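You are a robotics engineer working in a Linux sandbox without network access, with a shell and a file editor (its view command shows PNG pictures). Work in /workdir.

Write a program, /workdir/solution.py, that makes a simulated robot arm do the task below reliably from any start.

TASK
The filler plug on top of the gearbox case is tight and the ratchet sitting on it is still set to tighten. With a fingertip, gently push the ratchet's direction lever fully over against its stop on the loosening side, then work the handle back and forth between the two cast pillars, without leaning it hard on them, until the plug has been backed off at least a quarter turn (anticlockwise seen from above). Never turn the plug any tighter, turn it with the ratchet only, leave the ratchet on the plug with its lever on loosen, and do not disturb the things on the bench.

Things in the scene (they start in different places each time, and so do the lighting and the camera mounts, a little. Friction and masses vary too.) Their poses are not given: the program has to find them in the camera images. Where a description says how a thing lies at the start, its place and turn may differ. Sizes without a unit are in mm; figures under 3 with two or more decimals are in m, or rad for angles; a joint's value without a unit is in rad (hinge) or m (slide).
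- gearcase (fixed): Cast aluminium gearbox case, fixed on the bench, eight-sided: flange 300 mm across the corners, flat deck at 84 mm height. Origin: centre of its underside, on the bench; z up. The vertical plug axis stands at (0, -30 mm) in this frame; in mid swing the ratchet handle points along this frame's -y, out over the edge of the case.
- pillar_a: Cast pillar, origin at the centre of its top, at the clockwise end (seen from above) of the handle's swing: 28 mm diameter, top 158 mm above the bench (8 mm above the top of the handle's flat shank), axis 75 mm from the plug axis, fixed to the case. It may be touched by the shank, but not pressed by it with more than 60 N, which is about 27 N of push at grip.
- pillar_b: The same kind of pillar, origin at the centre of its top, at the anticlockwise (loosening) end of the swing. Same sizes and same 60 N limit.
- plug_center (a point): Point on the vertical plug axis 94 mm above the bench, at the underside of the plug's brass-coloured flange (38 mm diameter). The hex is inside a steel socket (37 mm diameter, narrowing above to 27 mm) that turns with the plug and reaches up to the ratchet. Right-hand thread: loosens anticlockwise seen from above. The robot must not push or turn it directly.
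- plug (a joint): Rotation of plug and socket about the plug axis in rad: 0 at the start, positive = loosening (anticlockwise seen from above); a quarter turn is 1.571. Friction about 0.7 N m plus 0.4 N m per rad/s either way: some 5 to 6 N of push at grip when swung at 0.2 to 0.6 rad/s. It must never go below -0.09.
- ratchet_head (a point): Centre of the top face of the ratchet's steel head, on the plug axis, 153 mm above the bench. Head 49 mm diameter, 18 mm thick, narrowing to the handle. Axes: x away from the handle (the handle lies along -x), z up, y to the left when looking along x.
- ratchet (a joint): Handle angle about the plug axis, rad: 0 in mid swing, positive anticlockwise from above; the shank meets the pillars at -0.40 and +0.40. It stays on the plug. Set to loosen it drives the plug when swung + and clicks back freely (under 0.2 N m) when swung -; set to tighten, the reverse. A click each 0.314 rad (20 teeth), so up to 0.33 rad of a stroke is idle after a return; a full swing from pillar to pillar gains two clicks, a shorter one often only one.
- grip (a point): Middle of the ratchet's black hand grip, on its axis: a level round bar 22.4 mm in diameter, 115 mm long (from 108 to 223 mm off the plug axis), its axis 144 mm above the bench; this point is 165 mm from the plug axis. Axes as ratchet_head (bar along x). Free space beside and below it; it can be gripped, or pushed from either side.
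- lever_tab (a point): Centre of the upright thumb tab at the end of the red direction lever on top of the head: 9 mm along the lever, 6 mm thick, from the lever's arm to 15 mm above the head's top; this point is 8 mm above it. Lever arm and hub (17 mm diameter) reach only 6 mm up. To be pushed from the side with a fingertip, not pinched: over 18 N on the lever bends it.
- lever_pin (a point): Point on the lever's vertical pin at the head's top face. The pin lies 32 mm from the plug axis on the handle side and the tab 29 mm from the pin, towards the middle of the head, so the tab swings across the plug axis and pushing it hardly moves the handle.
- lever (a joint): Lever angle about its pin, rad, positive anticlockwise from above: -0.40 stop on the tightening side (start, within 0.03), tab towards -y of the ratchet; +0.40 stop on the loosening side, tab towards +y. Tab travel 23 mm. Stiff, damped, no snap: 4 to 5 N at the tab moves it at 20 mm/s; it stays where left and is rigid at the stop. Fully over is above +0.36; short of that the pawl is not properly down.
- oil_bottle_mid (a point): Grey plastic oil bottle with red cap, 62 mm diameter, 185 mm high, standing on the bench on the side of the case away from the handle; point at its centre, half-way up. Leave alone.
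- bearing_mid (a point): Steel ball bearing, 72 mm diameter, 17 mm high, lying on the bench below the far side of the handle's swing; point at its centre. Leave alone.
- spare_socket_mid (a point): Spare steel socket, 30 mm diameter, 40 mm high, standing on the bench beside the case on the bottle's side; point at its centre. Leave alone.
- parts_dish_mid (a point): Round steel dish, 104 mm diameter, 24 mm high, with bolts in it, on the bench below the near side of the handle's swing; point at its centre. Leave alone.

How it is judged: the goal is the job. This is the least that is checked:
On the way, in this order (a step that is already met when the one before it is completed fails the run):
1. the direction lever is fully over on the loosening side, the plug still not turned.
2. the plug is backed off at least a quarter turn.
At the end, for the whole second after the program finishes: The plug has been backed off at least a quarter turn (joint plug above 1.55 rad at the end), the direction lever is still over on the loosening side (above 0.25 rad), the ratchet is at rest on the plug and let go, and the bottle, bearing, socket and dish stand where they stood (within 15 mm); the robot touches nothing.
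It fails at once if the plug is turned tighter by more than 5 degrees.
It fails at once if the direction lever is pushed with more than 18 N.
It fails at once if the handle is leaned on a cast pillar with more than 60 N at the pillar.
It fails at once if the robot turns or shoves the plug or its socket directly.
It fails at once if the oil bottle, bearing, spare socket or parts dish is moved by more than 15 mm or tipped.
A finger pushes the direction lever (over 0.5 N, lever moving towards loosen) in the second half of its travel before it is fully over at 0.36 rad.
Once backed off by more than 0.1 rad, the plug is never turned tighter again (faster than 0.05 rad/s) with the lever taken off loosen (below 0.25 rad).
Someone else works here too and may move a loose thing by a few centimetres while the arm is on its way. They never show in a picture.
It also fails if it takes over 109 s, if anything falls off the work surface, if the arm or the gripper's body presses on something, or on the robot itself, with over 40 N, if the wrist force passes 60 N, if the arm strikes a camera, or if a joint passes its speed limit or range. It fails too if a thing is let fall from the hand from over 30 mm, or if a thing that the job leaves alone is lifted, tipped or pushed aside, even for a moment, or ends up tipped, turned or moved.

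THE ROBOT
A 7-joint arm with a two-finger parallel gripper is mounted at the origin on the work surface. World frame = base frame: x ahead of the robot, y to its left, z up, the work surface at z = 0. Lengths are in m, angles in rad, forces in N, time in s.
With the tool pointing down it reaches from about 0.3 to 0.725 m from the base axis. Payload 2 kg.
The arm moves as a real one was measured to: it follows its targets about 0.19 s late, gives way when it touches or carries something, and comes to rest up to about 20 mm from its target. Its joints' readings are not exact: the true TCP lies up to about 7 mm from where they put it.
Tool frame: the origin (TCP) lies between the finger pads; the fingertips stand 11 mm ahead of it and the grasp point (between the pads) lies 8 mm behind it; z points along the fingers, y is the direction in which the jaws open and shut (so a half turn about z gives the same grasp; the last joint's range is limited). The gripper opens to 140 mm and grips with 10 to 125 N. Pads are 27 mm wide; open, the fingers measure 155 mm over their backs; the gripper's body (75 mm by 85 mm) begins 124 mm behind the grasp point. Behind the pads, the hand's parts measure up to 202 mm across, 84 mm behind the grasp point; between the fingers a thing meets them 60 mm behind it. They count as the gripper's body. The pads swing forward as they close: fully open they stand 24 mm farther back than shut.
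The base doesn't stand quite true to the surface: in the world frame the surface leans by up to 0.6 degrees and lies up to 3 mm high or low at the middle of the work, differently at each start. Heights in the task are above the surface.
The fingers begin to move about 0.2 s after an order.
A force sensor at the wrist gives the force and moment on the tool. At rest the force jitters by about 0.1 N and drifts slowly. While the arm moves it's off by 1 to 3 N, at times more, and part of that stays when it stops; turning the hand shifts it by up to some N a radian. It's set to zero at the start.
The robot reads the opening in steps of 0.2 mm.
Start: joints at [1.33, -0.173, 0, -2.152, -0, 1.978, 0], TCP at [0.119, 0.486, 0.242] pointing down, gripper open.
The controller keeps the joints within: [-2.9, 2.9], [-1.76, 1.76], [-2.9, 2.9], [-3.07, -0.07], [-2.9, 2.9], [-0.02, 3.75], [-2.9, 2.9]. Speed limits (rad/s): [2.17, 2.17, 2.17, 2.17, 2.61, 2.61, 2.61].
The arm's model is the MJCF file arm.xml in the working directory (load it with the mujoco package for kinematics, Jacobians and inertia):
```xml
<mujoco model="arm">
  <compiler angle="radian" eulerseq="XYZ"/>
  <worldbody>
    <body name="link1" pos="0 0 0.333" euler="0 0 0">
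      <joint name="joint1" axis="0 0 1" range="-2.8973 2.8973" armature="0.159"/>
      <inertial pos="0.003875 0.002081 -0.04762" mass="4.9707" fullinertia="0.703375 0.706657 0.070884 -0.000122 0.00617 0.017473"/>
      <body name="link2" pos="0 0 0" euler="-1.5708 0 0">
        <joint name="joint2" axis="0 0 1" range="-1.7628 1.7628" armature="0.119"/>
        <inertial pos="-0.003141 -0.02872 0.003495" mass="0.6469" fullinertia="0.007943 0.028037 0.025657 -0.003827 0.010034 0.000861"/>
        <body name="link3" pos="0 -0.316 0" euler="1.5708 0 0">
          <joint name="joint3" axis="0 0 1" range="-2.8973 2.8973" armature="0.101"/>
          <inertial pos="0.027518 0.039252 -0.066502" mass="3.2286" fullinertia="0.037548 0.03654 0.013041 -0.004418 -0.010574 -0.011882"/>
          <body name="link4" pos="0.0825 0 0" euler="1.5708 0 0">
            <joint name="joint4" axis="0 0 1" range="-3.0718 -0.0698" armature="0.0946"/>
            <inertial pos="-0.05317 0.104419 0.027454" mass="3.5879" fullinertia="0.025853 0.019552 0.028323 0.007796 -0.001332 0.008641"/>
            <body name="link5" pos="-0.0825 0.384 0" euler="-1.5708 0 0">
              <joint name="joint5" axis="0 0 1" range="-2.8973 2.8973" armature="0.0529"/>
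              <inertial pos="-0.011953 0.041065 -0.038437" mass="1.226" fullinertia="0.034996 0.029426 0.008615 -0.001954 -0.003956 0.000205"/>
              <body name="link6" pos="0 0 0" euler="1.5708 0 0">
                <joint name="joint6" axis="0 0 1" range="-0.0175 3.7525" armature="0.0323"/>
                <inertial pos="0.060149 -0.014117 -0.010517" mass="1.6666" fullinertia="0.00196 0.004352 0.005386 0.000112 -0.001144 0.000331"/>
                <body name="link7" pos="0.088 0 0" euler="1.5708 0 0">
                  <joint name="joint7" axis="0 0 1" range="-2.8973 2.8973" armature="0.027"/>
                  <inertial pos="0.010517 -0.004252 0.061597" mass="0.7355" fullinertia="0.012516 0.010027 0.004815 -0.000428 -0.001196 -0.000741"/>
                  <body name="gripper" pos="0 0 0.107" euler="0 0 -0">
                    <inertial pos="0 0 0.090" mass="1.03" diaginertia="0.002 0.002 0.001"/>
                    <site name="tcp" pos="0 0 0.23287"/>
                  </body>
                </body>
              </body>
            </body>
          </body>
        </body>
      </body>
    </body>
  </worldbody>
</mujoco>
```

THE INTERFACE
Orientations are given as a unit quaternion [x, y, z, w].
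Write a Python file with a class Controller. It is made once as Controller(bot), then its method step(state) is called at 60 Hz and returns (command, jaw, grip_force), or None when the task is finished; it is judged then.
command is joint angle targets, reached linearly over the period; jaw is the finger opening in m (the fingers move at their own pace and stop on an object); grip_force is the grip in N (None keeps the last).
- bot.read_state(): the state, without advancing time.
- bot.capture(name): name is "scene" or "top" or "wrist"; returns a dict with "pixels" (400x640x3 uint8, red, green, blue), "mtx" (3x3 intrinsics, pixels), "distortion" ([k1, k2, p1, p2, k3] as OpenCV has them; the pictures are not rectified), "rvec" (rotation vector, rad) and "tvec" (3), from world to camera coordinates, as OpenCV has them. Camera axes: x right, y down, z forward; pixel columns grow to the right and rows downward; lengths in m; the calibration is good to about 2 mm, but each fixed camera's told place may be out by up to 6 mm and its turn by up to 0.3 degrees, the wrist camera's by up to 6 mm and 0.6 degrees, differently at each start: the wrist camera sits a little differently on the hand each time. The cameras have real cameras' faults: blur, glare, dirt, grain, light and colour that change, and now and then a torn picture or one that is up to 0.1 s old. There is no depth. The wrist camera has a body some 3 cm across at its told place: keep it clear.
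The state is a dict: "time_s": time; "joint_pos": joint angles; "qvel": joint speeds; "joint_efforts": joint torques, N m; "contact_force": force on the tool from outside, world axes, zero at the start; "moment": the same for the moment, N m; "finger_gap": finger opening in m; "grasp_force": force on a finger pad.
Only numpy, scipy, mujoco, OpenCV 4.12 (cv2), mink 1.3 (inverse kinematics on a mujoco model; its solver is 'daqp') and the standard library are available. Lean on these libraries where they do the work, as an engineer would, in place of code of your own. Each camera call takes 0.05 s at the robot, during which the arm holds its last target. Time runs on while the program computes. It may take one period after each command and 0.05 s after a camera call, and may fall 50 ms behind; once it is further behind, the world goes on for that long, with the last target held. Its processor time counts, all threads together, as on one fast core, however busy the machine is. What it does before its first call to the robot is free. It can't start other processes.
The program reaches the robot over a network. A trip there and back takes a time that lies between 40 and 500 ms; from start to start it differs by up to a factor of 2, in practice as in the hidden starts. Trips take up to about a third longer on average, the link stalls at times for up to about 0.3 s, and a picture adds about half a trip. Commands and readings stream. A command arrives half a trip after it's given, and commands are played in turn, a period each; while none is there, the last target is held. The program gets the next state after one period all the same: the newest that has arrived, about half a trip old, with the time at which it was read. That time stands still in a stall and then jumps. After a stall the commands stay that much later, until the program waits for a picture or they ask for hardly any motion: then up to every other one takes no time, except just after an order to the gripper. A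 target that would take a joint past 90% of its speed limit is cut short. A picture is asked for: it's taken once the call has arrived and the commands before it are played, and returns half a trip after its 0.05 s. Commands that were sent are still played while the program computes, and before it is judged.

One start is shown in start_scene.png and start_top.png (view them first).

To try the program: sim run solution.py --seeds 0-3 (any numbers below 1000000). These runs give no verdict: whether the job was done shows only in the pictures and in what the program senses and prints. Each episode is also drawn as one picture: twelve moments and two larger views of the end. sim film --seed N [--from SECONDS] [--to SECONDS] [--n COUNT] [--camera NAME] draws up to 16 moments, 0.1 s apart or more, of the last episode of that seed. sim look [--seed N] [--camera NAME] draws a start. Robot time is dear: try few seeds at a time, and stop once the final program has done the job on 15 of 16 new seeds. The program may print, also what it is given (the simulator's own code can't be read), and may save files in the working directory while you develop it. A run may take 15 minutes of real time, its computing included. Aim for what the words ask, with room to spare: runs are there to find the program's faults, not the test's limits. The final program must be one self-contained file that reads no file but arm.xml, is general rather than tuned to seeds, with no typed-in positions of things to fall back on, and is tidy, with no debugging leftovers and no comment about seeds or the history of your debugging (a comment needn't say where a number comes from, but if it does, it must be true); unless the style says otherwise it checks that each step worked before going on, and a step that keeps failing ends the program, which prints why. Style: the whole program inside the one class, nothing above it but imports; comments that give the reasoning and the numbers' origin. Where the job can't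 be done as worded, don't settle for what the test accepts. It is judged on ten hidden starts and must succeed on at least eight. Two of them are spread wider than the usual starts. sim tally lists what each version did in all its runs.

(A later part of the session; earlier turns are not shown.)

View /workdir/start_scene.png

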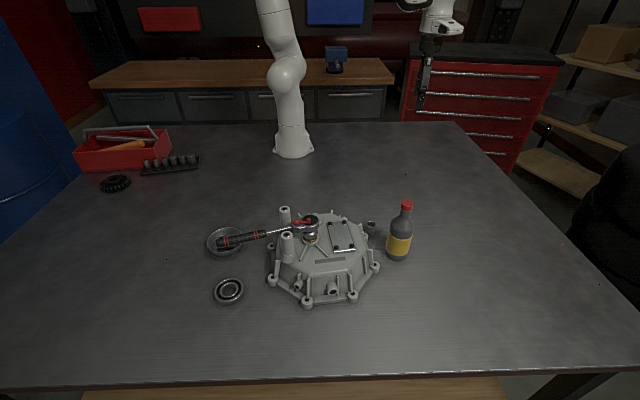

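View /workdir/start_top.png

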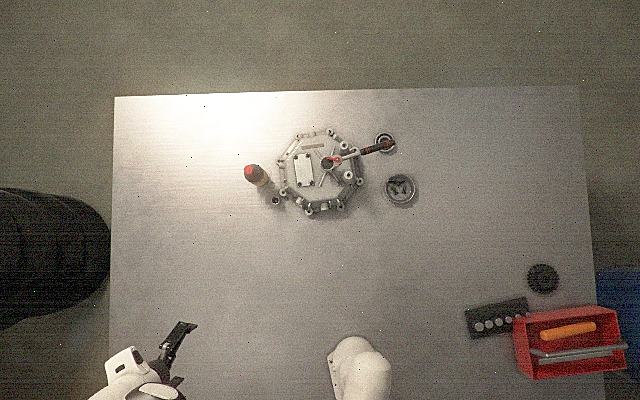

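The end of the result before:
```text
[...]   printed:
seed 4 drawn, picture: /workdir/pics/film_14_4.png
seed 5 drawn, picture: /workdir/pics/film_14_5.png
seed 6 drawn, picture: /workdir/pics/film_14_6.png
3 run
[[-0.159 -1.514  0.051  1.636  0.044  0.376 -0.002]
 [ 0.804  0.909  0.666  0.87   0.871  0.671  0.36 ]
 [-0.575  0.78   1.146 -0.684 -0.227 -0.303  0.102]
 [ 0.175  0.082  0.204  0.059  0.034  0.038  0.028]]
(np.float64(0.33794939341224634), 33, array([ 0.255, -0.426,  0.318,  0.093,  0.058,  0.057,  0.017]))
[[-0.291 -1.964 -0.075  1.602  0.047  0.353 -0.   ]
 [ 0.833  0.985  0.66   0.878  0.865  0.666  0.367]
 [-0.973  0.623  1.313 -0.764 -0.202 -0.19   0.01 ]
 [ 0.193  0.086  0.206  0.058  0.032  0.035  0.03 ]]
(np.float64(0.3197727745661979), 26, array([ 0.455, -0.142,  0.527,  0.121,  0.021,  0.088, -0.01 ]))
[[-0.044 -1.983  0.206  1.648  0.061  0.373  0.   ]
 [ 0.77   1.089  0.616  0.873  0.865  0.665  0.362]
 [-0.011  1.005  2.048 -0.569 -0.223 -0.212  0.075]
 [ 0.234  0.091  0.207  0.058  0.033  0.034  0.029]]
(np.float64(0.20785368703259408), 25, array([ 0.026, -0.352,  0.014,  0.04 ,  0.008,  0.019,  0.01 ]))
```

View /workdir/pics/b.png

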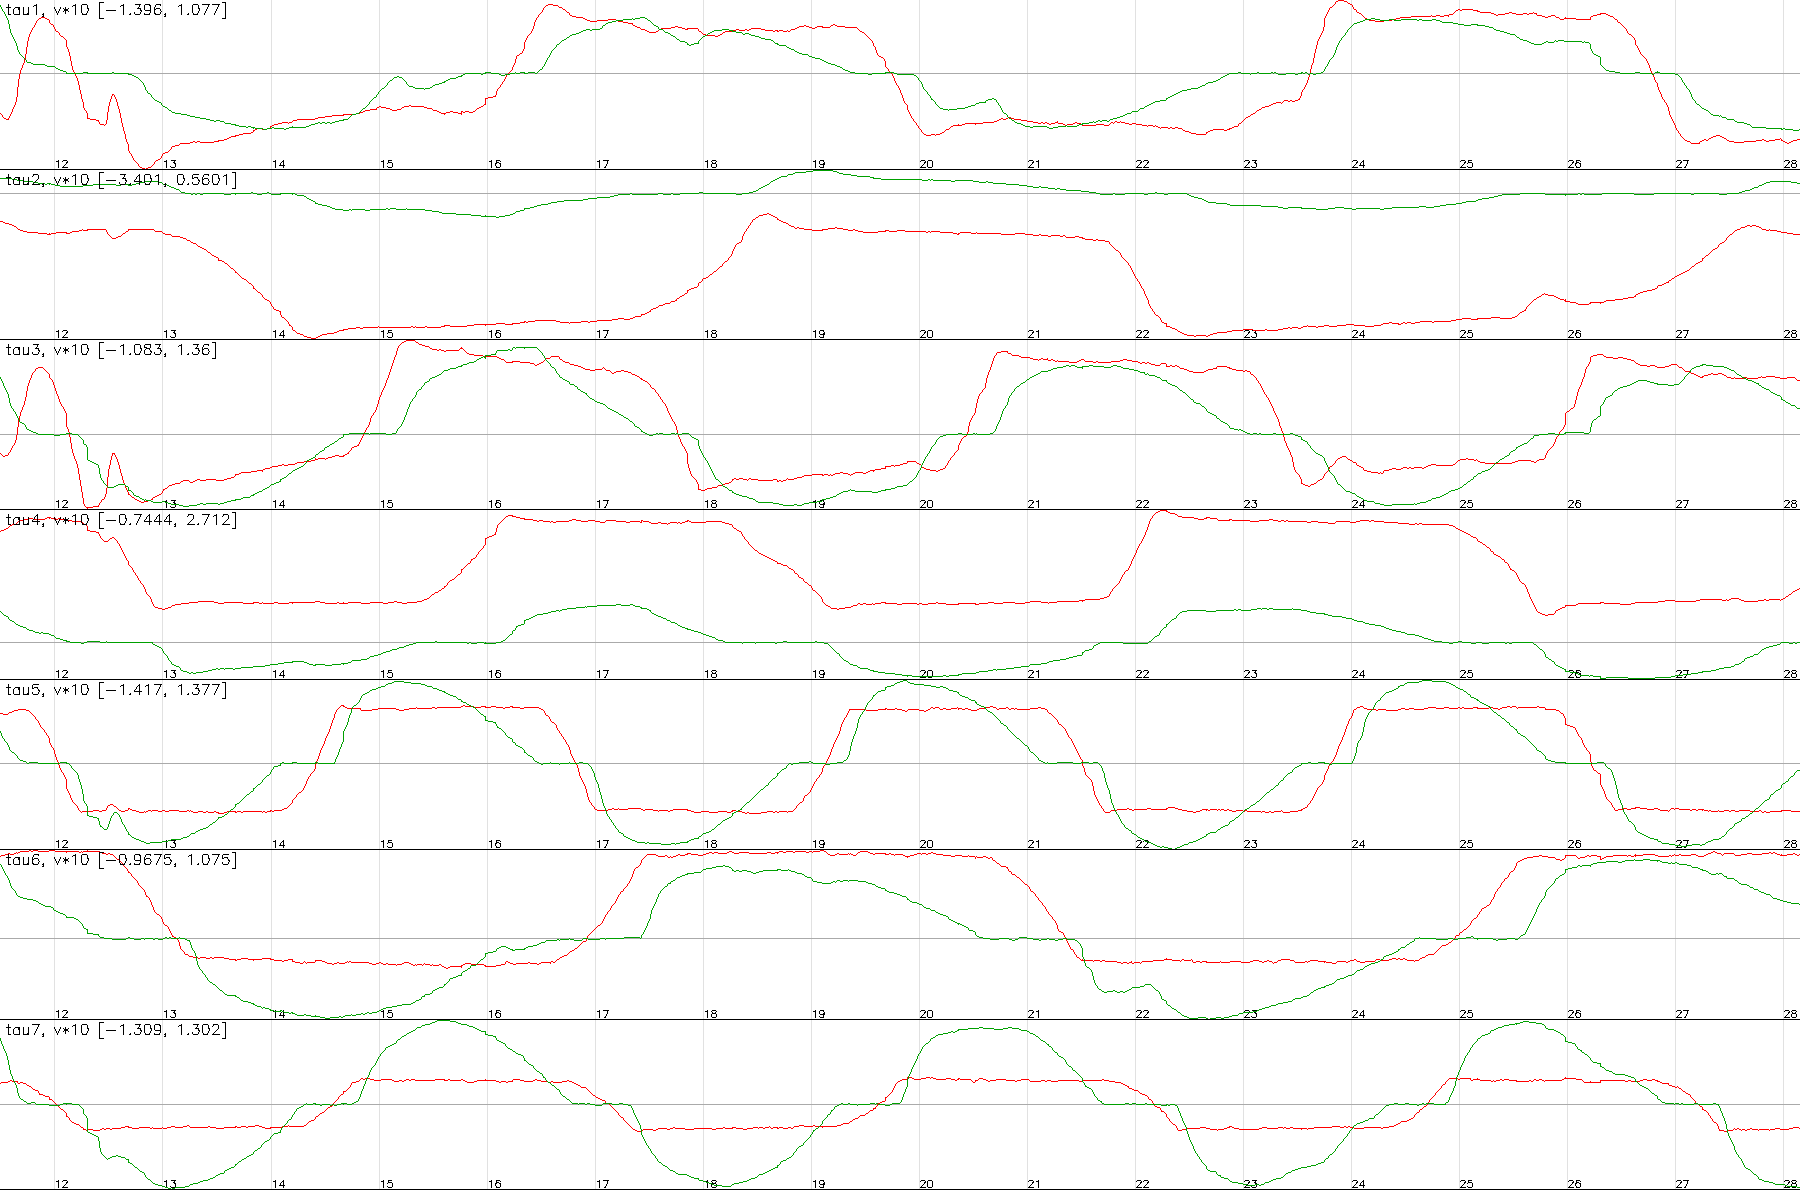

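```bash
cd /workdir; cat > vis.py <<'E'
import numpy as np, cv2, mujoco, pickle, glob, time
from scipy import ndimage, optimize
from scipy.spatial.transform import Rotation as Rot
np.set_printoptions(precision=3,suppress=True,linewidth=170)
m=mujoco.MjModel.from_xml_path('arm.xml');D=mujoco.MjData(m)
def fk(q):
    D.qpos[:]=q;mujoco.mj_kinematics(m,D);return D.site_xpos[0].copy(),D.site_xmat[0].reshape(3,3).copy()
def proj(pic,R,t,P):
    c=P@R.T+t; x=c[...,0]/c[...,2];y=c[...,1]/c[...,2]
    k1,k2,p1,p2,k3=pic['distortion'];r=x*x+y*y;f=1+r*(k1+r*(k2+r*k3));K=np.array(pic['mtx'])
    return np.stack([K[0,0]*(x*f+2*p1*x*y+p2*(r+2*x*x))+K[0,2],K[1,1]*(y*f+p1*(r+2*y*y)+2*p2*x*y)+K[1,2]],-1)
def samp(img,uv): return ndimage.map_coordinates(img,[uv[...,1],uv[...,0]],order=1,mode='nearest')
def line(a,b,n,k):
    return np.c_[np.linspace(a,b,k),np.tile(n,(k,1))]
def fingers(gap=.14,tip=-.013):
    o=[]
    for s in(-1,1):
        i,b=s*gap/2,s*(gap/2+.0075)
        o+=[line([-.0135,i+s*.0015,tip],[-.0135,b-s*.0015,tip],[-1,0,0],8),line([-.011,i,tip],[.011,i,tip],[0,-s,0],12),
            line([.0135,i,tip-.003],[.0135,i,tip-.03],[1,0,0],12),line([-.0135,b,tip-.003],[-.0135,b,tip-.03],[-1,0,0],12)]
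    return np.vstack(o)
def fit(chans,which,pix,x,spans,scale):
    for sp in spans:
        uv,n=pix(x);off=np.arange(-sp,sp+.01,.25)
        g=np.zeros((len(uv),len(off)))
        for c,ch in enumerate(chans):
            k=which==c;q=uv[k,None]+off[None,:,None]*n[k,None]
            g[k]=samp(ch,q+.75*n[k,None])-samp(ch,q-.75*n[k,None])
        i=(g*np.exp(-.5*(off/sp)**2)).argmax(1);gm=g[np.arange(len(g)),i];e=uv+off[i,None]*n
        w=(gm>0)&(i>0)&(i<len(off)-1)
        r=optimize.least_squares(lambda x:((pix(x)[0]-e)*n).sum(1)[w],x,loss='cauchy',f_scale=.5,x_scale=scale,max_nfev=15);x=r.x
    res=((pix(x)[0]-e)*n).sum(1)
    return x,w&(abs(res)<1),e
def topix(pic,R,t,E):
    uv=proj(pic,R,t,E[:,:3]);tv=proj(pic,R,t,E[:,:3]+1e-4*E[:,3:])-uv
    return uv,tv/np.linalg.norm(tv,axis=1)[:,None]
def mount(pic):
    p,Rt=fk(pic['state']['joint_pos']);R=cv2.Rodrigues(np.array(pic['rvec']))[0]
    return R@Rt,R@p+pic['tvec']
def fline(a,b,side,k):  # points + tangents
    a=np.array(a,float);b=np.array(b,float);return np.c_[np.linspace(a,b,k),np.tile(side*(b-a)/np.linalg.norm(b-a),(k,1))]
def fingers(gap=.14,tip=-.013):
    o=[]
    for s in(-1,1):
        i,b=s*gap/2,s*(gap/2+.0075)
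        o+=[fline([-.0135,b,tip-.03],[-.0135,b,tip-.003],s,12),fline([-.0135,b-s*.0015,tip],[-.0135,i+s*.0015,tip],s,8),
            fline([-.011,i,tip],[.011,i,tip],s,12),fline([.0135,i,tip-.003],[.0135,i,tip-.03],s,12)]
    return np.vstack(o)
def px(pic,R,t,E):
    uv,tv=topix(pic,R,t,E);return uv,tv[:,::-1]*[1,-1]
def calib(pics,gap=.14,tip=-.013):
    R0,t0=mount(pics[0]);E=fingers(gap,tip);pic=pics[0]
    g=np.mean([cv2.GaussianBlur(p['pixels'].astype(np.float32).mean(2),(0,0),.8) for p in pics],0)
    lg=np.log(g+10)
    uv,n=px(pic,R0,t0,E)
    best=[]
    s=np.stack(np.meshgrid(np.arange(-20,21),np.arange(-20,21)),-1).reshape(-1,2)
    for dz in np.arange(-.008,.0081,.002):
        uv,n=px(pic,R0,t0+[0,0,dz],E);q=uv[::2]+s[:,None]
        sc=np.tanh((samp(lg,q+1.5*n[::2])-samp(lg,q-1.5*n[::2]))/.15).mean(1);best.append((sc.max(),dz,*s[sc.argmax()]))
    sc,dz,du,dv=max(best);z=t0[2]+dz-.013
    pose=lambda x:(Rot.from_rotvec([0,0,x[3]]).as_matrix()@R0,t0+x[:3])
    x,ok,e=fit([g],np.zeros(len(E),int),lambda x:px(pic,*pose(x),E),np.array([du*z/360,dv*z/360,dz,0]),(3,2),[1,1,1,10])
    return pose(x),x,sc,ok.mean(),px(pic,*pose(x),E)[0]
if __name__=='__main__':
    L=[]
    for f in sorted(glob.glob('data/[ei]_*.pkl')):
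        P=pickle.load(open(f,'rb'))['pics'];print(f,mount(P[0])[1],mount(P[3])[1])
        for i in ((0,2,4) if 'e_' in f else (0,1,2,3)):
            t=time.time();_,x,sc,ok,uv=calib([P[i]]);print(x*1e3,sc,ok,time.time()-t)
        im=cv2.resize(P[i]['pixels'][...,::-1],None,fx=3,fy=3,interpolation=cv2.INTER_CUBIC)
        for u in uv:cv2.circle(im,tuple(np.round(u*3+1).astype(int)),1,(0,255,0),-1)
        L.append(np.hstack([im[660:1000,420:720],im[660:1000,1260:1560]]))
        if 'e_' in f:
            for tip in(.003,.005,.007):print('half',tip,calib([P[6]],P[6]['state']['finger_gap'],tip)[1]*1e3)
    for f in sorted(glob.glob('data/g*.pkl')):
        d=pickle.load(open(f,'rb'))
        for p in d['wrist']:
            p['state']=d['state'];_,x,sc,ok,uv=calib([p]);print(x*1e3,sc,ok)
    cv2.imwrite('pics/a.png',np.vstack([np.hstack(L[:3]),np.hstack(L[3:])]))
E
python vis.py
```

View /workdir/pics/a.png

```text
data/e_5591.pkl [0.007 0.028 0.227] [0.007 0.028 0.227]
[-0.214  4.245 -0.142 12.111] 0.8864069 0.7727272727272727 0.08895063400268555
[-0.348  4.262  0.084  7.504] 0.9498375 0.875 0.07314491271972656
[-0.508  4.497 -0.122  6.589] 0.9149619 0.8295454545454546 0.07153153419494629
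half 0.003 [-0.009  3.301  2.994  7.773]
half 0.005 [-0.041  3.804  1.037  8.124]
half 0.007 [-0.038  4.263 -0.976  7.32 ]
data/e_5818.pkl [0.007 0.028 0.227] [0.007 0.028 0.227]
[-5.921  2.691 -2.228 -2.887] 0.9278973 0.6363636363636364 0.06819796562194824
[-6.034  2.777 -2.52  -4.228] 0.8756794 0.6136363636363636 0.06565618515014648
[-5.807  3.173 -2.053 -8.838] 0.863167 0.7613636363636364 0.0667715072631836
half 0.003 [-5.506  2.206  1.868 -8.809]
half 0.005 [ -5.494   2.709  -0.056 -10.462]
half 0.007 [ -5.475   3.182  -1.753 -10.351]
data/e_6102.pkl [0.007 0.028 0.227] [0.007 0.028 0.227]
[-0.337  3.862 -2.806 -4.38 ] 0.9304174 0.6704545454545454 0.061155080795288086
[ -0.359   4.43   -3.358 -10.474] 0.76350653 0.5227272727272727 0.06327033042907715
[-0.2    4.723 -2.741 -5.631] 0.7918373 0.5681818181818182 0.06716513633728027
half 0.003 [-0.247  3.206  0.732 -7.507]
half 0.005 [-0.246  3.613 -1.312 -7.643]
half 0.007 [-0.256  4.19  -3.202 -7.359]
data/i_4745.pkl [0.007 0.028 0.227] [0.007 0.028 0.227]
[-0.026  1.785 -6.867 -1.92 ] 0.82875156 0.5795454545454546 0.07540082931518555
[-0.161  1.978 -6.368 -8.906] 0.87558556 0.7159090909090909 0.06923389434814453
[-0.271  1.249 -6.472  8.526] 0.82719463 0.6477272727272727 0.0808861255645752
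[-0.15   0.901 -6.424  6.396] 0.80525434 0.5340909090909091 0.06525731086730957
data/i_5134.pkl [0.007 0.028 0.227] [0.007 0.028 0.227]
[-0.064 -4.339 -0.182  5.14 ] 0.97643703 0.7272727272727273 0.07613873481750488
[-0.271 -4.462 -0.854  6.042] 0.9354581 0.6931818181818182 0.06842470169067383
[-0.122 -4.189 -0.277  3.296] 0.91932464 0.7272727272727273 0.06367135047912598
[-0.003 -4.202 -0.119  3.734] 0.84479815 0.7272727272727273 0.07071208953857422
data/i_5818.pkl [0.007 0.028 0.227] [0.007 0.028 0.227]
[-1.431 -1.813  1.503 -4.761] 0.83048064 0.5909090909090909 0.07910585403442383
[-1.704 -1.981  1.055 -4.275] 0.9391582 0.6931818181818182 0.08333921432495117
[-1.56  -1.91   1.756 -6.614] 0.78666043 0.6931818181818182 0.07754731178283691
[-1.394 -1.659  2.083 -9.534] 0.8437558 0.8636363636363636 0.06641459465026855
[-5.92   2.775 -2.184 -3.34 ] 0.92867035 0.7272727272727273
[-5.925  2.746 -2.237 -3.007] 0.9293929 0.6363636363636364
[-1.479  0.72  -4.781  2.084] 0.9165436 0.8522727272727273
[-1.489  0.706 -4.767  1.941] 0.9181979 0.8522727272727273
[-0.224  4.222 -0.169 11.817] 0.88216597 0.8636363636363636
[-0.231  4.257 -0.149 12.321] 0.8847053 0.7613636363636364
[-0.279  4.174 -2.547 -8.903] 0.9323693 0.6818181818181818
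[-0.281  4.129 -2.547 -8.645] 0.93413603 0.7272727272727273
[-0.082 -4.347 -0.149  4.933] 0.97682536 0.7272727272727273
[-0.102 -4.353 -0.2    5.004] 0.97783124 0.7272727272727273
[-1.491 -1.816  1.459 -4.095] 0.8306316 0.5909090909090909
[-1.475 -1.829  1.488 -4.254] 0.8317187 0.5909090909090909
[-2.73   1.368 -3.524  3.731] 0.91327727 0.7840909090909091
[-2.662  0.948 -3.673 -2.297] 0.9098869 0.7045454545454546
[ 0.077  2.052 -6.684 -7.528] 0.82050204 0.6931818181818182
[ 0.006  1.75  -6.731 -2.936] 0.8288362 0.7159090909090909
```

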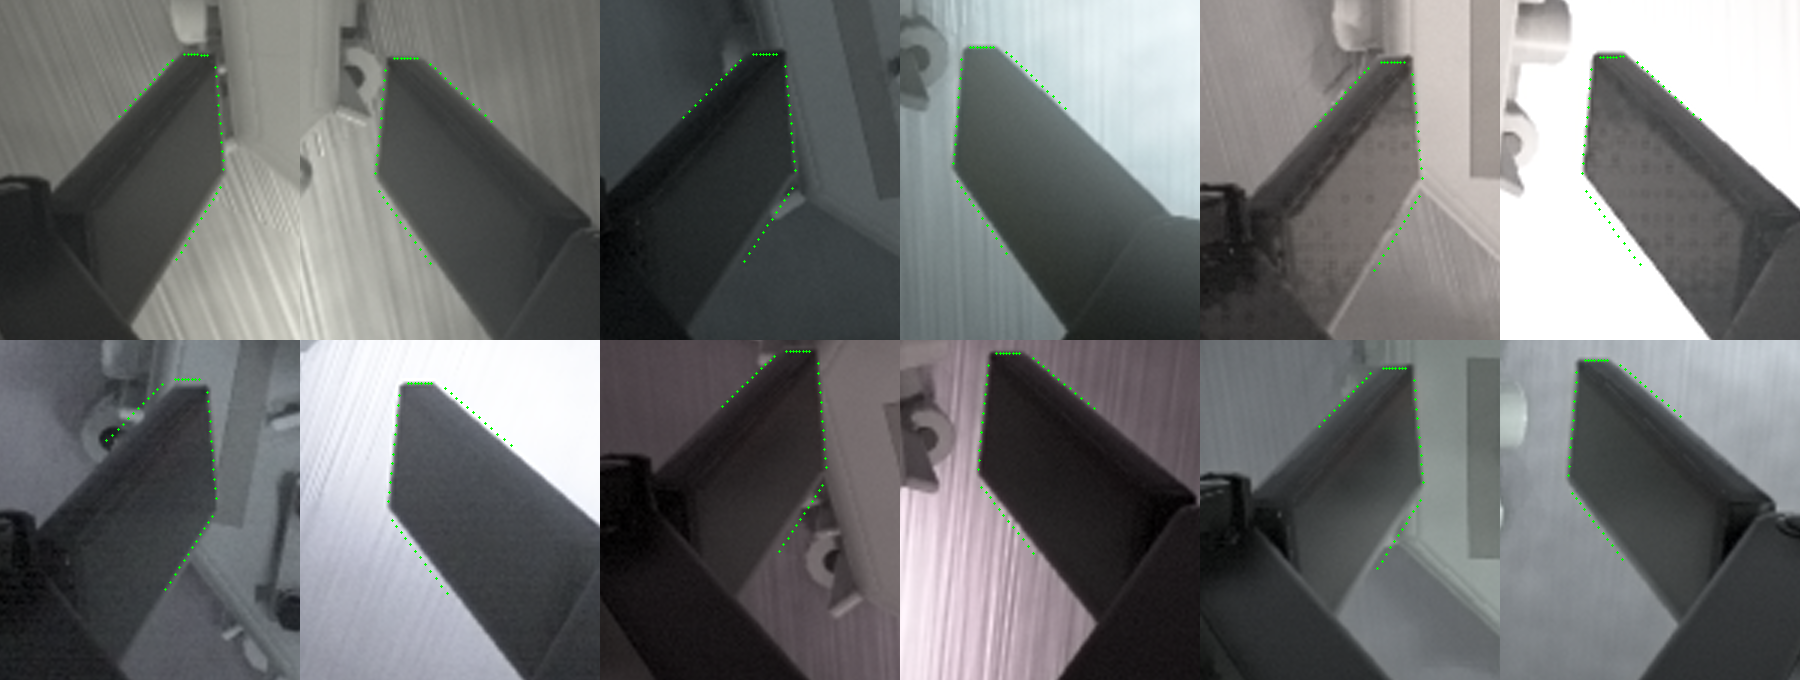

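```bash
cd /workdir; cat > vis2.py <<'E'
from vis import *
import vis
def fingers2(gap=.14,tip=-.013,sp=0.,hw=.0135,th=.0075):
    o=[]
    for s in(-1,1):
        i,b=s*gap/2,s*(gap/2+th)
        o+=[fline([-hw,b+s*sp*.03,tip-.03],[-hw,b+s*sp*.003,tip-.003],s,12),fline([-hw,b-s*.0015,tip],[-hw,i+s*.0015,tip],s,8),
            fline([-.011,i,tip],[.011,i,tip],s,12),fline([hw,i+s*sp*.003,tip-.003],[hw,i+s*sp*.03,tip-.03],s,12)]
    return np.vstack(o)
for f in sorted(glob.glob('data/[ei]_*.pkl')):
    P=pickle.load(open(f,'rb'))['pics']
    for i,gap,tip in [(0,.14,-.013),(3,.14,-.013)]+([(6,P[6]['state']['finger_gap'],.006)] if 'e_' in f else []):
        pic=P[i];_,x,*r=calib([pic],gap,tip);R0,t0=mount(pic)
        g=cv2.GaussianBlur(pic['pixels'].astype(np.float32).mean(2),(0,0),.8)
        pose=lambda x:(Rot.from_rotvec([0,0,x[3]]).as_matrix()@R0,t0+x[:3])
        x,ok,e=fit([g],np.zeros(88,int),lambda x:px(pic,*pose(x),fingers2(gap,tip,*x[4:])),np.r_[x,0,.0135,.0075],(4,3,2),[1,1,1,10,30,1,1])
        print(gap,x*1e3,ok.mean())
E
python vis2.py
```

```text
0.14 [-0.088  3.267 -0.549 10.224 -5.678 12.597  6.593] 1.0
0.14 [-0.288  3.498 -0.278  8.644 -4.055 12.844  6.632] 1.0
0.069975 [-0.393  3.02  -1.831  9.563 -0.877 12.649  6.588] 0.8863636363636364
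0.14 [-5.91   1.903 -2.574 -3.885  1.65  12.764  6.379] 1.0
0.14 [-6.017  1.851 -2.918 -4.511  1.044 12.729  6.283] 1.0
0.069975 [-5.937  1.076 -3.481 -4.272 -8.585 11.842  6.97 ] 0.9772727272727273
0.14 [-0.36   2.898 -3.342 -4.51   1.326 12.665  6.35 ] 1.0
0.14 [-0.421  2.764 -4.086 -4.934 -2.76  12.415  6.152] 1.0
0.069975 [-0.307  2.853 -3.408 -6.974  3.881 12.55   6.74 ] 0.9886363636363636
0.14 [-0.066  0.782 -7.25  -1.564  1.889 12.611  6.187] 1.0
0.14 [-0.063  0.843 -6.432 -2.186  8.149 12.837  6.11 ] 0.9772727272727273
0.14 [-0.06  -5.277 -0.604  6.529  3.22  12.731  6.606] 1.0
0.14 [-0.123 -5.37  -0.591  6.259  2.585 12.526  6.694] 1.0
0.14 [-1.575 -2.788  1.222 -2.825 -1.202 12.577  5.942] 1.0
0.14 [-1.606 -2.733  1.504 -5.436 14.446 12.775  6.086] 1.0
```

```bash
cd /workdir; cat > vis3.py <<'E'
from vis import *
import vis
def fingers(gap=.14,tip=-.013,hw=.01265,th=.0064):
    o=[]
    for s in(-1,1):
        i,b=s*gap/2,s*(gap/2+th)
        o+=[fline([-hw,b,tip-.03],[-hw,b,tip-.003],s,12),fline([-hw,b-s*.0015,tip],[-hw,i+s*.0015,tip],s,8),
            fline([-.011,i,tip],[.011,i,tip],s,12),fline([hw,i,tip-.003],[hw,i,tip-.03],s,12)]
    return np.vstack(o)
vis.fingers=fingers
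def arc(r,z,a0=0,a1=2*np.pi,k=24):
    a=np.linspace(a0,a1,k,endpoint=False);return np.c_[r*np.cos(a),r*np.sin(a),np.full(k,z),-np.sin(a),np.cos(a),np.zeros(k)]
def place(E,ang,off):
    c,s=np.cos(ang),np.sin(ang);R=np.array([[c,-s,0],[s,c,0],[0,0,1]]);return np.c_[E[:,:3]@R.T+off,E[:,3:]@R.T]
def sides(x0,x1,w,z,k): return np.vstack([fline([x0,-w,z],[x1,-w,z],1,k),fline([x1,w,z],[x0,w,z],1,k)])
def model(x,c):
    o=x[:3];case,h,lv=x[3:6];pa,rb,rd,rh,wa,wg,pin,zb=c
    bores=np.vstack([place(place(arc(rb,zb),0,[-.075,0,0]),case+s*pa,o) for s in(-1,1)])
    dark=place(np.vstack([arc(rd,0,-1.3,1.3+1e-3,24),arc(rd,0,1.3,2.8,10),sides(-.19,-.12,wg,-.009,15)]),h,o)
    lev=place(place(np.vstack([arc(rh,.004,.8,2*np.pi-.8),sides(.011,.022,wa,.004,10),sides(.026,.032,.003,.011,6)]),lv,[-pin,0,0]),h,o)
    E=np.vstack([bores,dark,lev]);E[:,3:]*=-1
    return E,np.r_[np.zeros(len(bores)+len(dark),int),np.ones(len(lev),int)]
C0=np.array([.70,.0057,.0195,.0085,.0035,.0112,.032,.005])
def locate(pic,R,t,guess,c=C0):
    im=cv2.GaussianBlur(pic['pixels'].astype(np.float32),(0,0),.8);im*=im.mean()/np.mean(im,(0,1))
    g=im.mean(2);red=(im[...,0]-im[...,1:].mean(2))/(im[...,0]+20)
    n=260;G=np.stack(np.meshgrid(np.arange(n)-n/2,np.arange(n)-n/2,indexing='ij'),-1)*.001+guess[:2]
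    pl=samp(np.log(g+10),proj(pic,R,t,np.dstack([G,np.full((n,n),.158)]))).astype(np.float32)
    sm=cv2.GaussianBlur(pl,(0,0),1.)
    ring=np.min([np.roll(sm,(round(9*np.cos(a)),round(9*np.sin(a))),(0,1)) for a in np.arange(12)*np.pi/6],0)
    sc=ring-ndimage.maximum_filter(sm,5)
    sc=cv2.GaussianBlur(sc,(0,0),1.)
    pk=np.argwhere((sc==ndimage.maximum_filter(sc,9))&(sc>.05))
    best=None
    for a in pk:
        for b in pk:
            A,B=G[tuple(a)],G[tuple(b)];d=np.linalg.norm(A-B)
            if abs(d-.15*np.sin(c[0]))>.008:continue
            ey=(A-B)/d;ex=np.array([ey[1],-ey[0]]);o=(A+B)/2+ex*.075*np.cos(c[0])
            if np.linalg.norm(o-guess[:2])>.035:continue
            s=min(sc[tuple(a)],sc[tuple(b)])
            if best is None or s>best[0]:best=(s,o,np.arctan2(ex[1],ex[0]))
    s,o,case=best
    H,Lv=np.meshgrid(case+np.arange(-.44,.44,.02),np.arange(-.44,.45,.04));r=np.linspace(-.006,.03,10)[:,None,None]
    P=np.stack([o[0]-.032*np.cos(H)+r*np.cos(H+Lv),o[1]-.032*np.sin(H)+r*np.sin(H+Lv),np.full((10,)+H.shape,.159)],-1)
    k=samp(cv2.GaussianBlur(red,(0,0),2),proj(pic,R,t,P)).mean(0)
    r=np.linspace(.115,.16,10)[:,None];h=H[0]
    gr=samp(cv2.GaussianBlur(np.log(g+10),(0,0),4),proj(pic,R,t,np.stack([o[0]-r*np.cos(h),o[1]-r*np.sin(h),np.full((10,len(h)),.144)],-1))).mean(0)
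    k=(k-.3*gr).argmax()
    x=np.r_[o,.153,case,H.flat[k],Lv.flat[k]];x0=x.copy()
    w=model(x,c)[1]
    x,ok,e=fit([g,-red],w,lambda x:px(pic,R,t,model(x,c)[0]),x,(5,3,2),[1,1,3,15,10,40])
    return x,ok,s,x0,[g,-red]
if __name__=='__main__':
  L=[];CS=[]
  for f in sorted(glob.glob('data/[ei]_*.pkl')):
    d=pickle.load(open(f,'rb'));P=d['pics'];(Rm,tm),*_=calib([P[0]]);print(f,d['c'])
    views=[]
    for i in ((2,4,6) if 'e_' in f else (1,2,3)):
        pic=P[i];p,Rt=fk(pic['state']['joint_pos']);R=Rm@Rt.T;t=tm-R@p
        t0=time.time();x,ok,s,x0,ch=locate(pic,R,t,np.array(d['c']));print(x[:3]*1e3,x[3:],x0[3:],round(ok.mean(),2),s,round(time.time()-t0,2))
        w=model(x,C0)[1];fr=[1,2,3,4,5,6]
        def cc(y):
            c=C0.copy();c[[0,1,2,3,4,5,6]]=y[5:];return c
        y,ok,e=fit(ch,w,lambda y:px(pic,R,t,model(np.r_[y[:2],x[2],y[2:5]],cc(y))[0]),np.r_[x[:2],x[3:],C0[:7]],(3,2),[1,1,15,10,40,10,1,1,1,1,1,1]);CS.append(np.r_[y[5:]*1e3,y[4],ok.mean()])
        if len(L)<len(CS)/3 and len(CS)%3==2:
            uv=px(pic,R,t,model(x,C0)[0])[0]
            im=cv2.resize(pic['pixels'][...,::-1],None,fx=3,fy=3,interpolation=cv2.INTER_CUBIC)
            for u in uv:cv2.circle(im,tuple(np.round(u*3+1).astype(int)),1,(0,255,0),-1)
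            L.append(im[:800,630:1260])
  print(np.array(CS))
  cv2.imwrite('pics/a.png',np.vstack([np.hstack(L[:3]),np.hstack(L[3:])]))
E
python vis3.py
```

View /workdir/pics/a.png

```text
data/e_5591.pkl (np.float64(0.5590886486325745), np.float64(0.09036700380897486), np.float64(1.32))
[552.214  77.177 145.477] [ 1.352  1.394 -0.435] [ 1.359  1.379 -0.4  ] 0.79 0.51884866 0.1
[553.305  76.351 155.423] [ 1.344  1.323 -0.34 ] [ 1.346  1.346 -0.36 ] 0.7 0.5346238 0.11
[551.932  77.49  147.419] [ 1.345  1.355 -0.381] [ 1.346  1.346 -0.36 ] 0.71 0.51115686 0.13
data/e_5818.pkl (np.float64(0.5818299091111357), np.float64(0.0802803033886101), np.float64(1.48))
[594.865  74.891 162.716] [  1.625   1.529 -25.438] [ 1.613  1.573 -0.36 ] 0.79 0.5593785 0.17
[593.557  75.904 158.955] [  1.586   1.564 -25.573] [ 1.613  1.573 -0.36 ] 0.73 0.59083074 0.16
[593.486  75.945 158.735] [ 1.59   1.563 -0.439] [ 1.613  1.573 -0.36 ] 0.71 0.6157977 0.15
data/e_6102.pkl (np.float64(0.6102359221427549), np.float64(0.07231964638751323), np.float64(1.46))
[613.99   72.741 149.732] [ 1.374  1.515 -6.7  ] [ 1.371  1.551 -0.36 ] 0.8 0.517789 0.12
[610.784  73.312 151.591] [ 1.389  1.569 -0.438] [ 1.382  1.562 -0.32 ] 0.72 0.4164477 0.13
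[610.827  73.274 152.325] [ 1.388  1.568 -0.328] [ 1.382  1.562 -0.32 ] 0.59 0.52858984 0.16
data/i_4745.pkl (np.float64(0.474462333682784), np.float64(0.11802866942459818), np.float64(1.86))
[483.699 127.252 163.417] [ 1.585  1.867 -0.444] [ 1.602  1.862 -0.36 ] 0.74 0.476953 0.15
[481.653 128.116 151.033] [ 1.614  1.869 -0.45 ] [ 1.602  1.862 -0.36 ] 0.67 0.4599356 0.14
[480.928 127.734 150.393] [ 1.614  1.89  -0.33 ] [ 1.613  1.873 -0.36 ] 0.63 0.19066966 0.11
data/i_5134.pkl (np.float64(0.5134177151418082), np.float64(0.195874673971625), np.float64(1.6))
[524.579 202.549 146.905] [ 1.778  1.58  -0.438] [ 1.783  1.623 -0.4  ] 0.82 0.5898534 0.12
[523.506 202.774 147.571] [ 1.78   1.583 -0.408] [ 1.783  1.623 -0.4  ] 0.82 0.61959565 0.13
[521.884 202.568 149.827] [ 1.789  1.622 -0.432] [ 1.783  1.623 -0.36 ] 0.69 0.5653683 0.16
data/i_5818.pkl (np.float64(0.5818160985486289), np.float64(0.1699623387568996), np.float64(1.58))
[595.793 175.924 150.733] [ 1.509  1.557 -0.449] [ 1.508  1.588 -0.36 ] 0.79 0.5930267 0.12
[594.528 176.083 150.615] [ 1.511  1.559 -0.447] [ 1.508  1.588 -0.36 ] 0.83 0.62028974 0.12
[593.997 176.313 149.822] [ 1.511  1.558 -0.441] [ 1.508  1.588 -0.36 ] 0.79 0.67213756 0.09
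[[699.06    5.377  22.506   8.836   4.333  10.667  31.677  -0.419   0.857]
 [704.587   5.273  20.628   8.421   4.429  11.116  31.792  -0.284   0.756]
 [698.343   5.409  21.281   8.33    4.573  10.859  31.898  -0.348   0.774]
 [666.574   5.072  19.278   8.637   5.122  10.476  33.421 -25.485   0.935]
 [672.938   5.192  19.334   8.595   3.804  11.609  32.941 -25.564   0.798]
 [673.328   5.182  19.364   8.524   3.688  12.34   32.823  -0.431   0.804]
 [696.777   5.27   22.382   8.689   3.897  10.724  31.652  -6.701   0.905]
 [696.214   5.32   20.671   8.847   3.428  12.71   31.481  -0.425   0.762]
 [694.234   5.25   20.293   8.745   4.683  12.489  31.579  -0.328   0.72 ]
 [669.591   5.063  19.411   8.65    4.815  12.185  32.737  -0.358   0.839]
 [696.939   5.379  21.008   8.574   3.544  11.7    30.831  -0.445   0.708]
 [700.3     5.454  18.281   9.049   5.003  10.452  30.933  -0.343   0.762]
 [700.765   5.283  22.415   9.081   4.112  10.673  32.025  -0.416   0.863]
 [702.064   5.363  20.04    8.964   3.929  10.764  31.764  -0.396   0.833]
 [694.876   5.349  21.6     9.095   3.688  11.698  31.706  -0.415   0.738]
 [695.116   5.279  21.992   8.765   3.507  10.831  31.428  -0.456   0.917]
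 [698.501   5.378  21.51    8.734   3.766  10.854  31.106  -0.441   0.851]
 [699.728   5.367  21.566   8.723   3.554  10.917  31.214  -0.447   0.875]]
```

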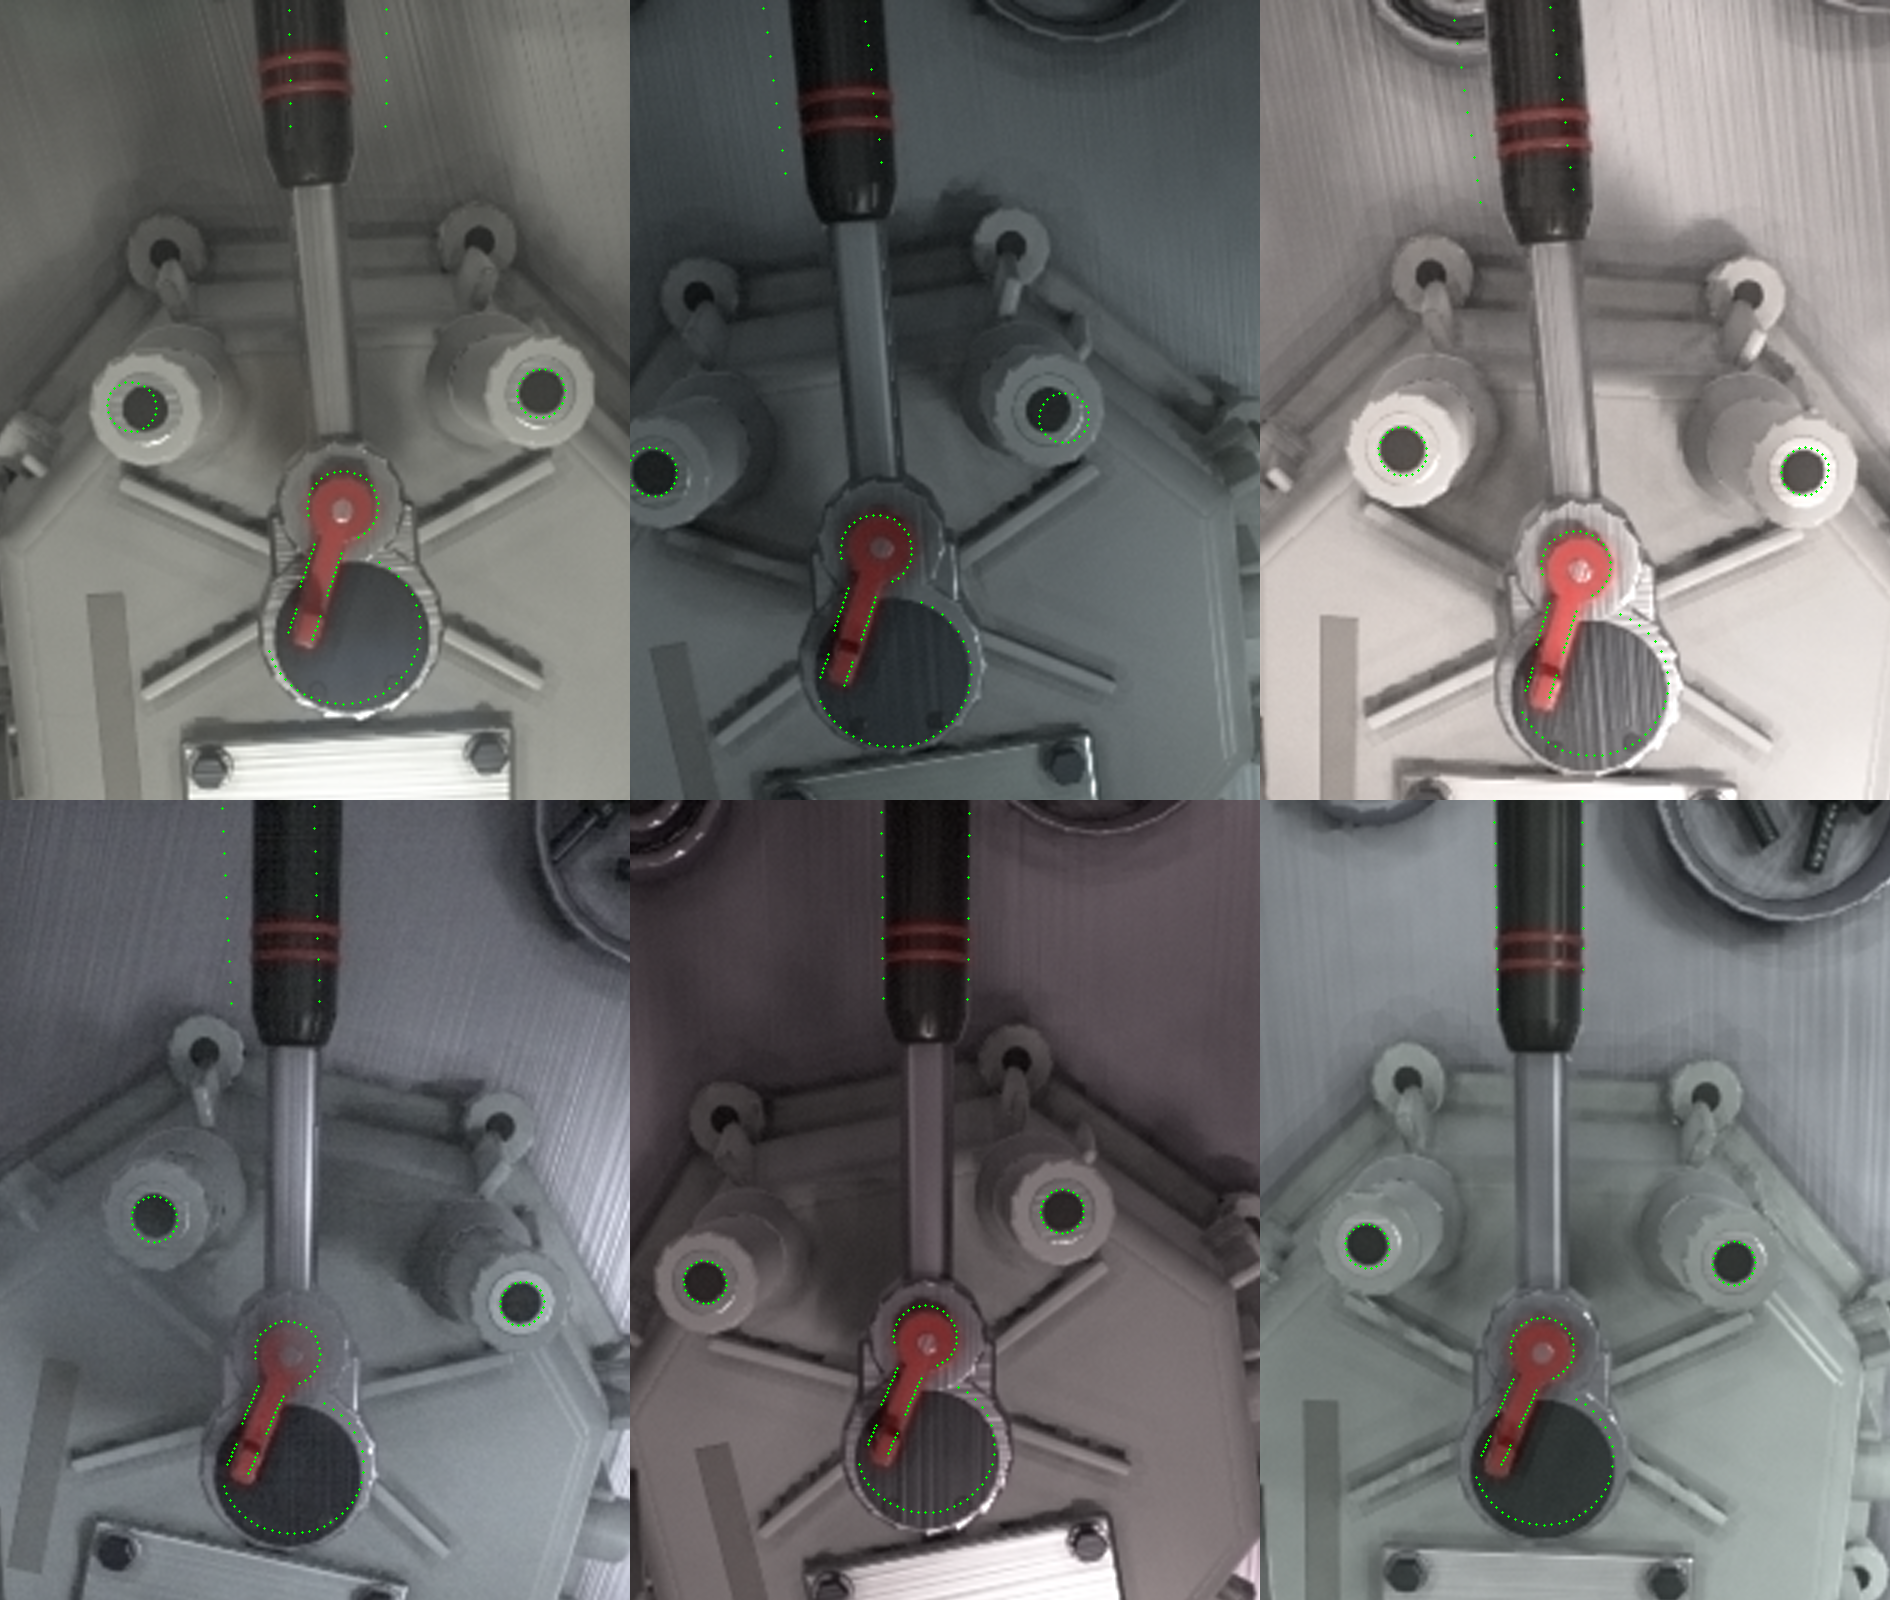

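```bash
cd /workdir; cat > vis4.py <<'E'
from vis3 import *
def fit(chans,which,pix,x,spans,step):
    x=np.array(x,float)
    for sp in spans:
        uv,n=pix(x);off=np.arange(-sp,sp+.01,.25)
        g=np.zeros((len(uv),len(off)))
        for c,ch in enumerate(chans):
            k=which==c;q=uv[k,None]+off[None,:,None]*n[k,None]
            g[k]=samp(ch,q+.75*n[k,None])-samp(ch,q-.75*n[k,None])
        i=(g*np.exp(-.5*(off/sp)**2)).argmax(1);gm=g[np.arange(len(g)),i];e=uv+off[i,None]*n
        w=(gm>0)&(i>0)&(i<len(off)-1)&(uv[:,1]>2)
        r=optimize.least_squares(lambda d:((pix(x+d*step)[0]-e)*n).sum(1)[w],0*x,loss='soft_l1',f_scale=sp/6,max_nfev=15);x=x+r.x*step
    res=((pix(x)[0]-e)*n).sum(1)
    return x,w&(abs(res)<1),e
if __name__=='__main__':
  for f in sorted(glob.glob('data/[ei]_*.pkl')):
    d=pickle.load(open(f,'rb'));P=d['pics'];(Rm,tm),*_=calib([P[0]]);print(f)
    rays=[]
    for i in ((2,4,6) if 'e_' in f else (1,2,3)):
        pic=P[i];p,Rt=fk(pic['state']['joint_pos']);R=Rm@Rt.T;t=tm-R@p
        x,ok,s,x0,ch=locate(pic,R,t,np.array(d['c']))
        im=cv2.GaussianBlur(pic['pixels'].astype(np.float32),(0,0),.8);red=im[...,1:].mean(2)-im[...,0]
        o=x0[:2];u=lambda a:np.array([np.cos(a),np.sin(a)]);out=[]
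        for c,r,z,chn,a in((o-.075*u(x0[3]-.7),.0053,.158,ch[0],(0,6.28)),(o-.075*u(x0[3]+.7),.0053,.158,ch[0],(0,6.28)),(o,.0205,.153,ch[0],(x0[4]-1.3,x0[4]+2.8)),(o-.032*u(x0[4]),.0085,.158,red,(x0[4]+.4,x0[4]+5.1))):
            y,ok,e=fit([chn],np.zeros(24,int),lambda y:px(pic,R,t,place(arc(y[2],z,*a),0,[*y[:2],0])*[1,1,1,-1,-1,-1]),np.r_[c,r],(4,3,2,2),np.full(3,.001));out.append(np.r_[y,z])
        out=np.array(out);A,B,O,H=out[:,:2];N=lambda v:np.linalg.norm(v)*1e3
        print('r',out[:,2]*1e3,'AB AO BO HO',np.array([N(A-B),N(A-O),N(B-O),N(H-O)]),'half angle',round(np.arccos((A-O)@(B-O)/N(A-O)/N(B-O)*1e6)/2,4),O*1e3,p*1e3)
E
python vis4.py
```

```text
data/e_5591.pkl
r [ 5.185  5.285 19.82   8.192] AB AO BO HO [94.556 76.247 76.277 33.798] half angle 0.6687 [552.598  79.016] [549.115  88.119 292.987]
r [ 5.282  5.327 19.835  8.029] AB AO BO HO [94.451 76.215 76.204 33.71 ] half angle 0.6683 [551.756  79.461] [554.388  88.878 205.441]
r [ 5.297  5.349 19.846  8.035] AB AO BO HO [94.483 76.208 76.225 33.783] half angle 0.6685 [551.754  79.483] [554.457  88.889 205.487]
data/e_5818.pkl
r [ 5.169  5.218 20.031  8.353] AB AO BO HO [95.065 76.757 76.419 34.025] half angle 0.6695 [595.508  77.722] [572.1    78.114 292.947]
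r [ 5.27   5.357 19.925  8.11 ] AB AO BO HO [95.076 76.592 76.276 33.849] half angle 0.6712 [594.141  77.941] [577.397  78.678 205.228]
r [ 5.276  5.369 19.932  8.052] AB AO BO HO [95.053 76.565 76.253 33.928] half angle 0.6713 [594.165  77.99 ] [577.452  78.777 205.205]
data/e_6102.pkl
r [ 5.077  5.269 20.083  8.328] AB AO BO HO [95.481 76.958 77.006 33.983] half angle 0.6689 [613.911  75.088] [605.823  70.755 292.272]
r [ 5.218  5.34  20.155  8.106] AB AO BO HO [95.674 77.089 77.091 34.191] half angle 0.6694 [612.184  75.882] [606.023  70.676 205.114]
r [ 5.149  5.302 20.126  8.108] AB AO BO HO [95.754 77.161 77.213 34.221] half angle 0.6691 [612.146  75.932] [606.097  70.683 205.117]
data/i_4745.pkl
r [ 5.18   5.29  20.02   8.398] AB AO BO HO [95.516 76.926 77.362 34.49 ] half angle 0.6676 [483.143 130.322] [470.513 116.951 295.637]
r [ 5.276  5.418 19.958  8.154] AB AO BO HO [95.614 76.99  77.385 34.199] half angle 0.6679 [482.045 130.589] [469.294 116.77  225.656]
r [ 5.259  5.465 20.112  8.198] AB AO BO HO [95.668 77.191 77.465 34.69 ] half angle 0.6669 [481.546 130.635] [472.502  89.392 223.516]
data/i_5134.pkl
r [ 5.127  5.207 19.836  8.241] AB AO BO HO [95.178 76.828 76.457 33.946] half angle 0.6699 [523.91  204.717] [504.092 191.489 293.008]
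r [ 5.221  5.354 19.938  8.055] AB AO BO HO [95.098 76.74  76.315 33.925] half angle 0.6704 [523.02  204.839] [509.144 193.369 225.481]
r [ 5.226  5.319 19.83   8.048] AB AO BO HO [95.043 76.756 76.254 34.086] half angle 0.6702 [522.522 204.547] [511.886 166.681 222.975]
data/i_5818.pkl
r [ 5.225  5.248 20.005  8.293] AB AO BO HO [95.645 77.353 77.337 34.515] half angle 0.6666 [595.939 178.57 ] [575.489 166.856 292.534]
r [ 5.328  5.285 19.943  8.214] AB AO BO HO [95.701 77.281 77.317 34.56 ] half angle 0.6675 [594.841 178.7  ] [578.111 167.502 224.77 ]
r [ 5.282  5.294 20.034  8.263] AB AO BO HO [95.659 77.451 77.516 34.856] half angle 0.6653 [594.226 178.871] [581.128 140.579 222.39 ]
```

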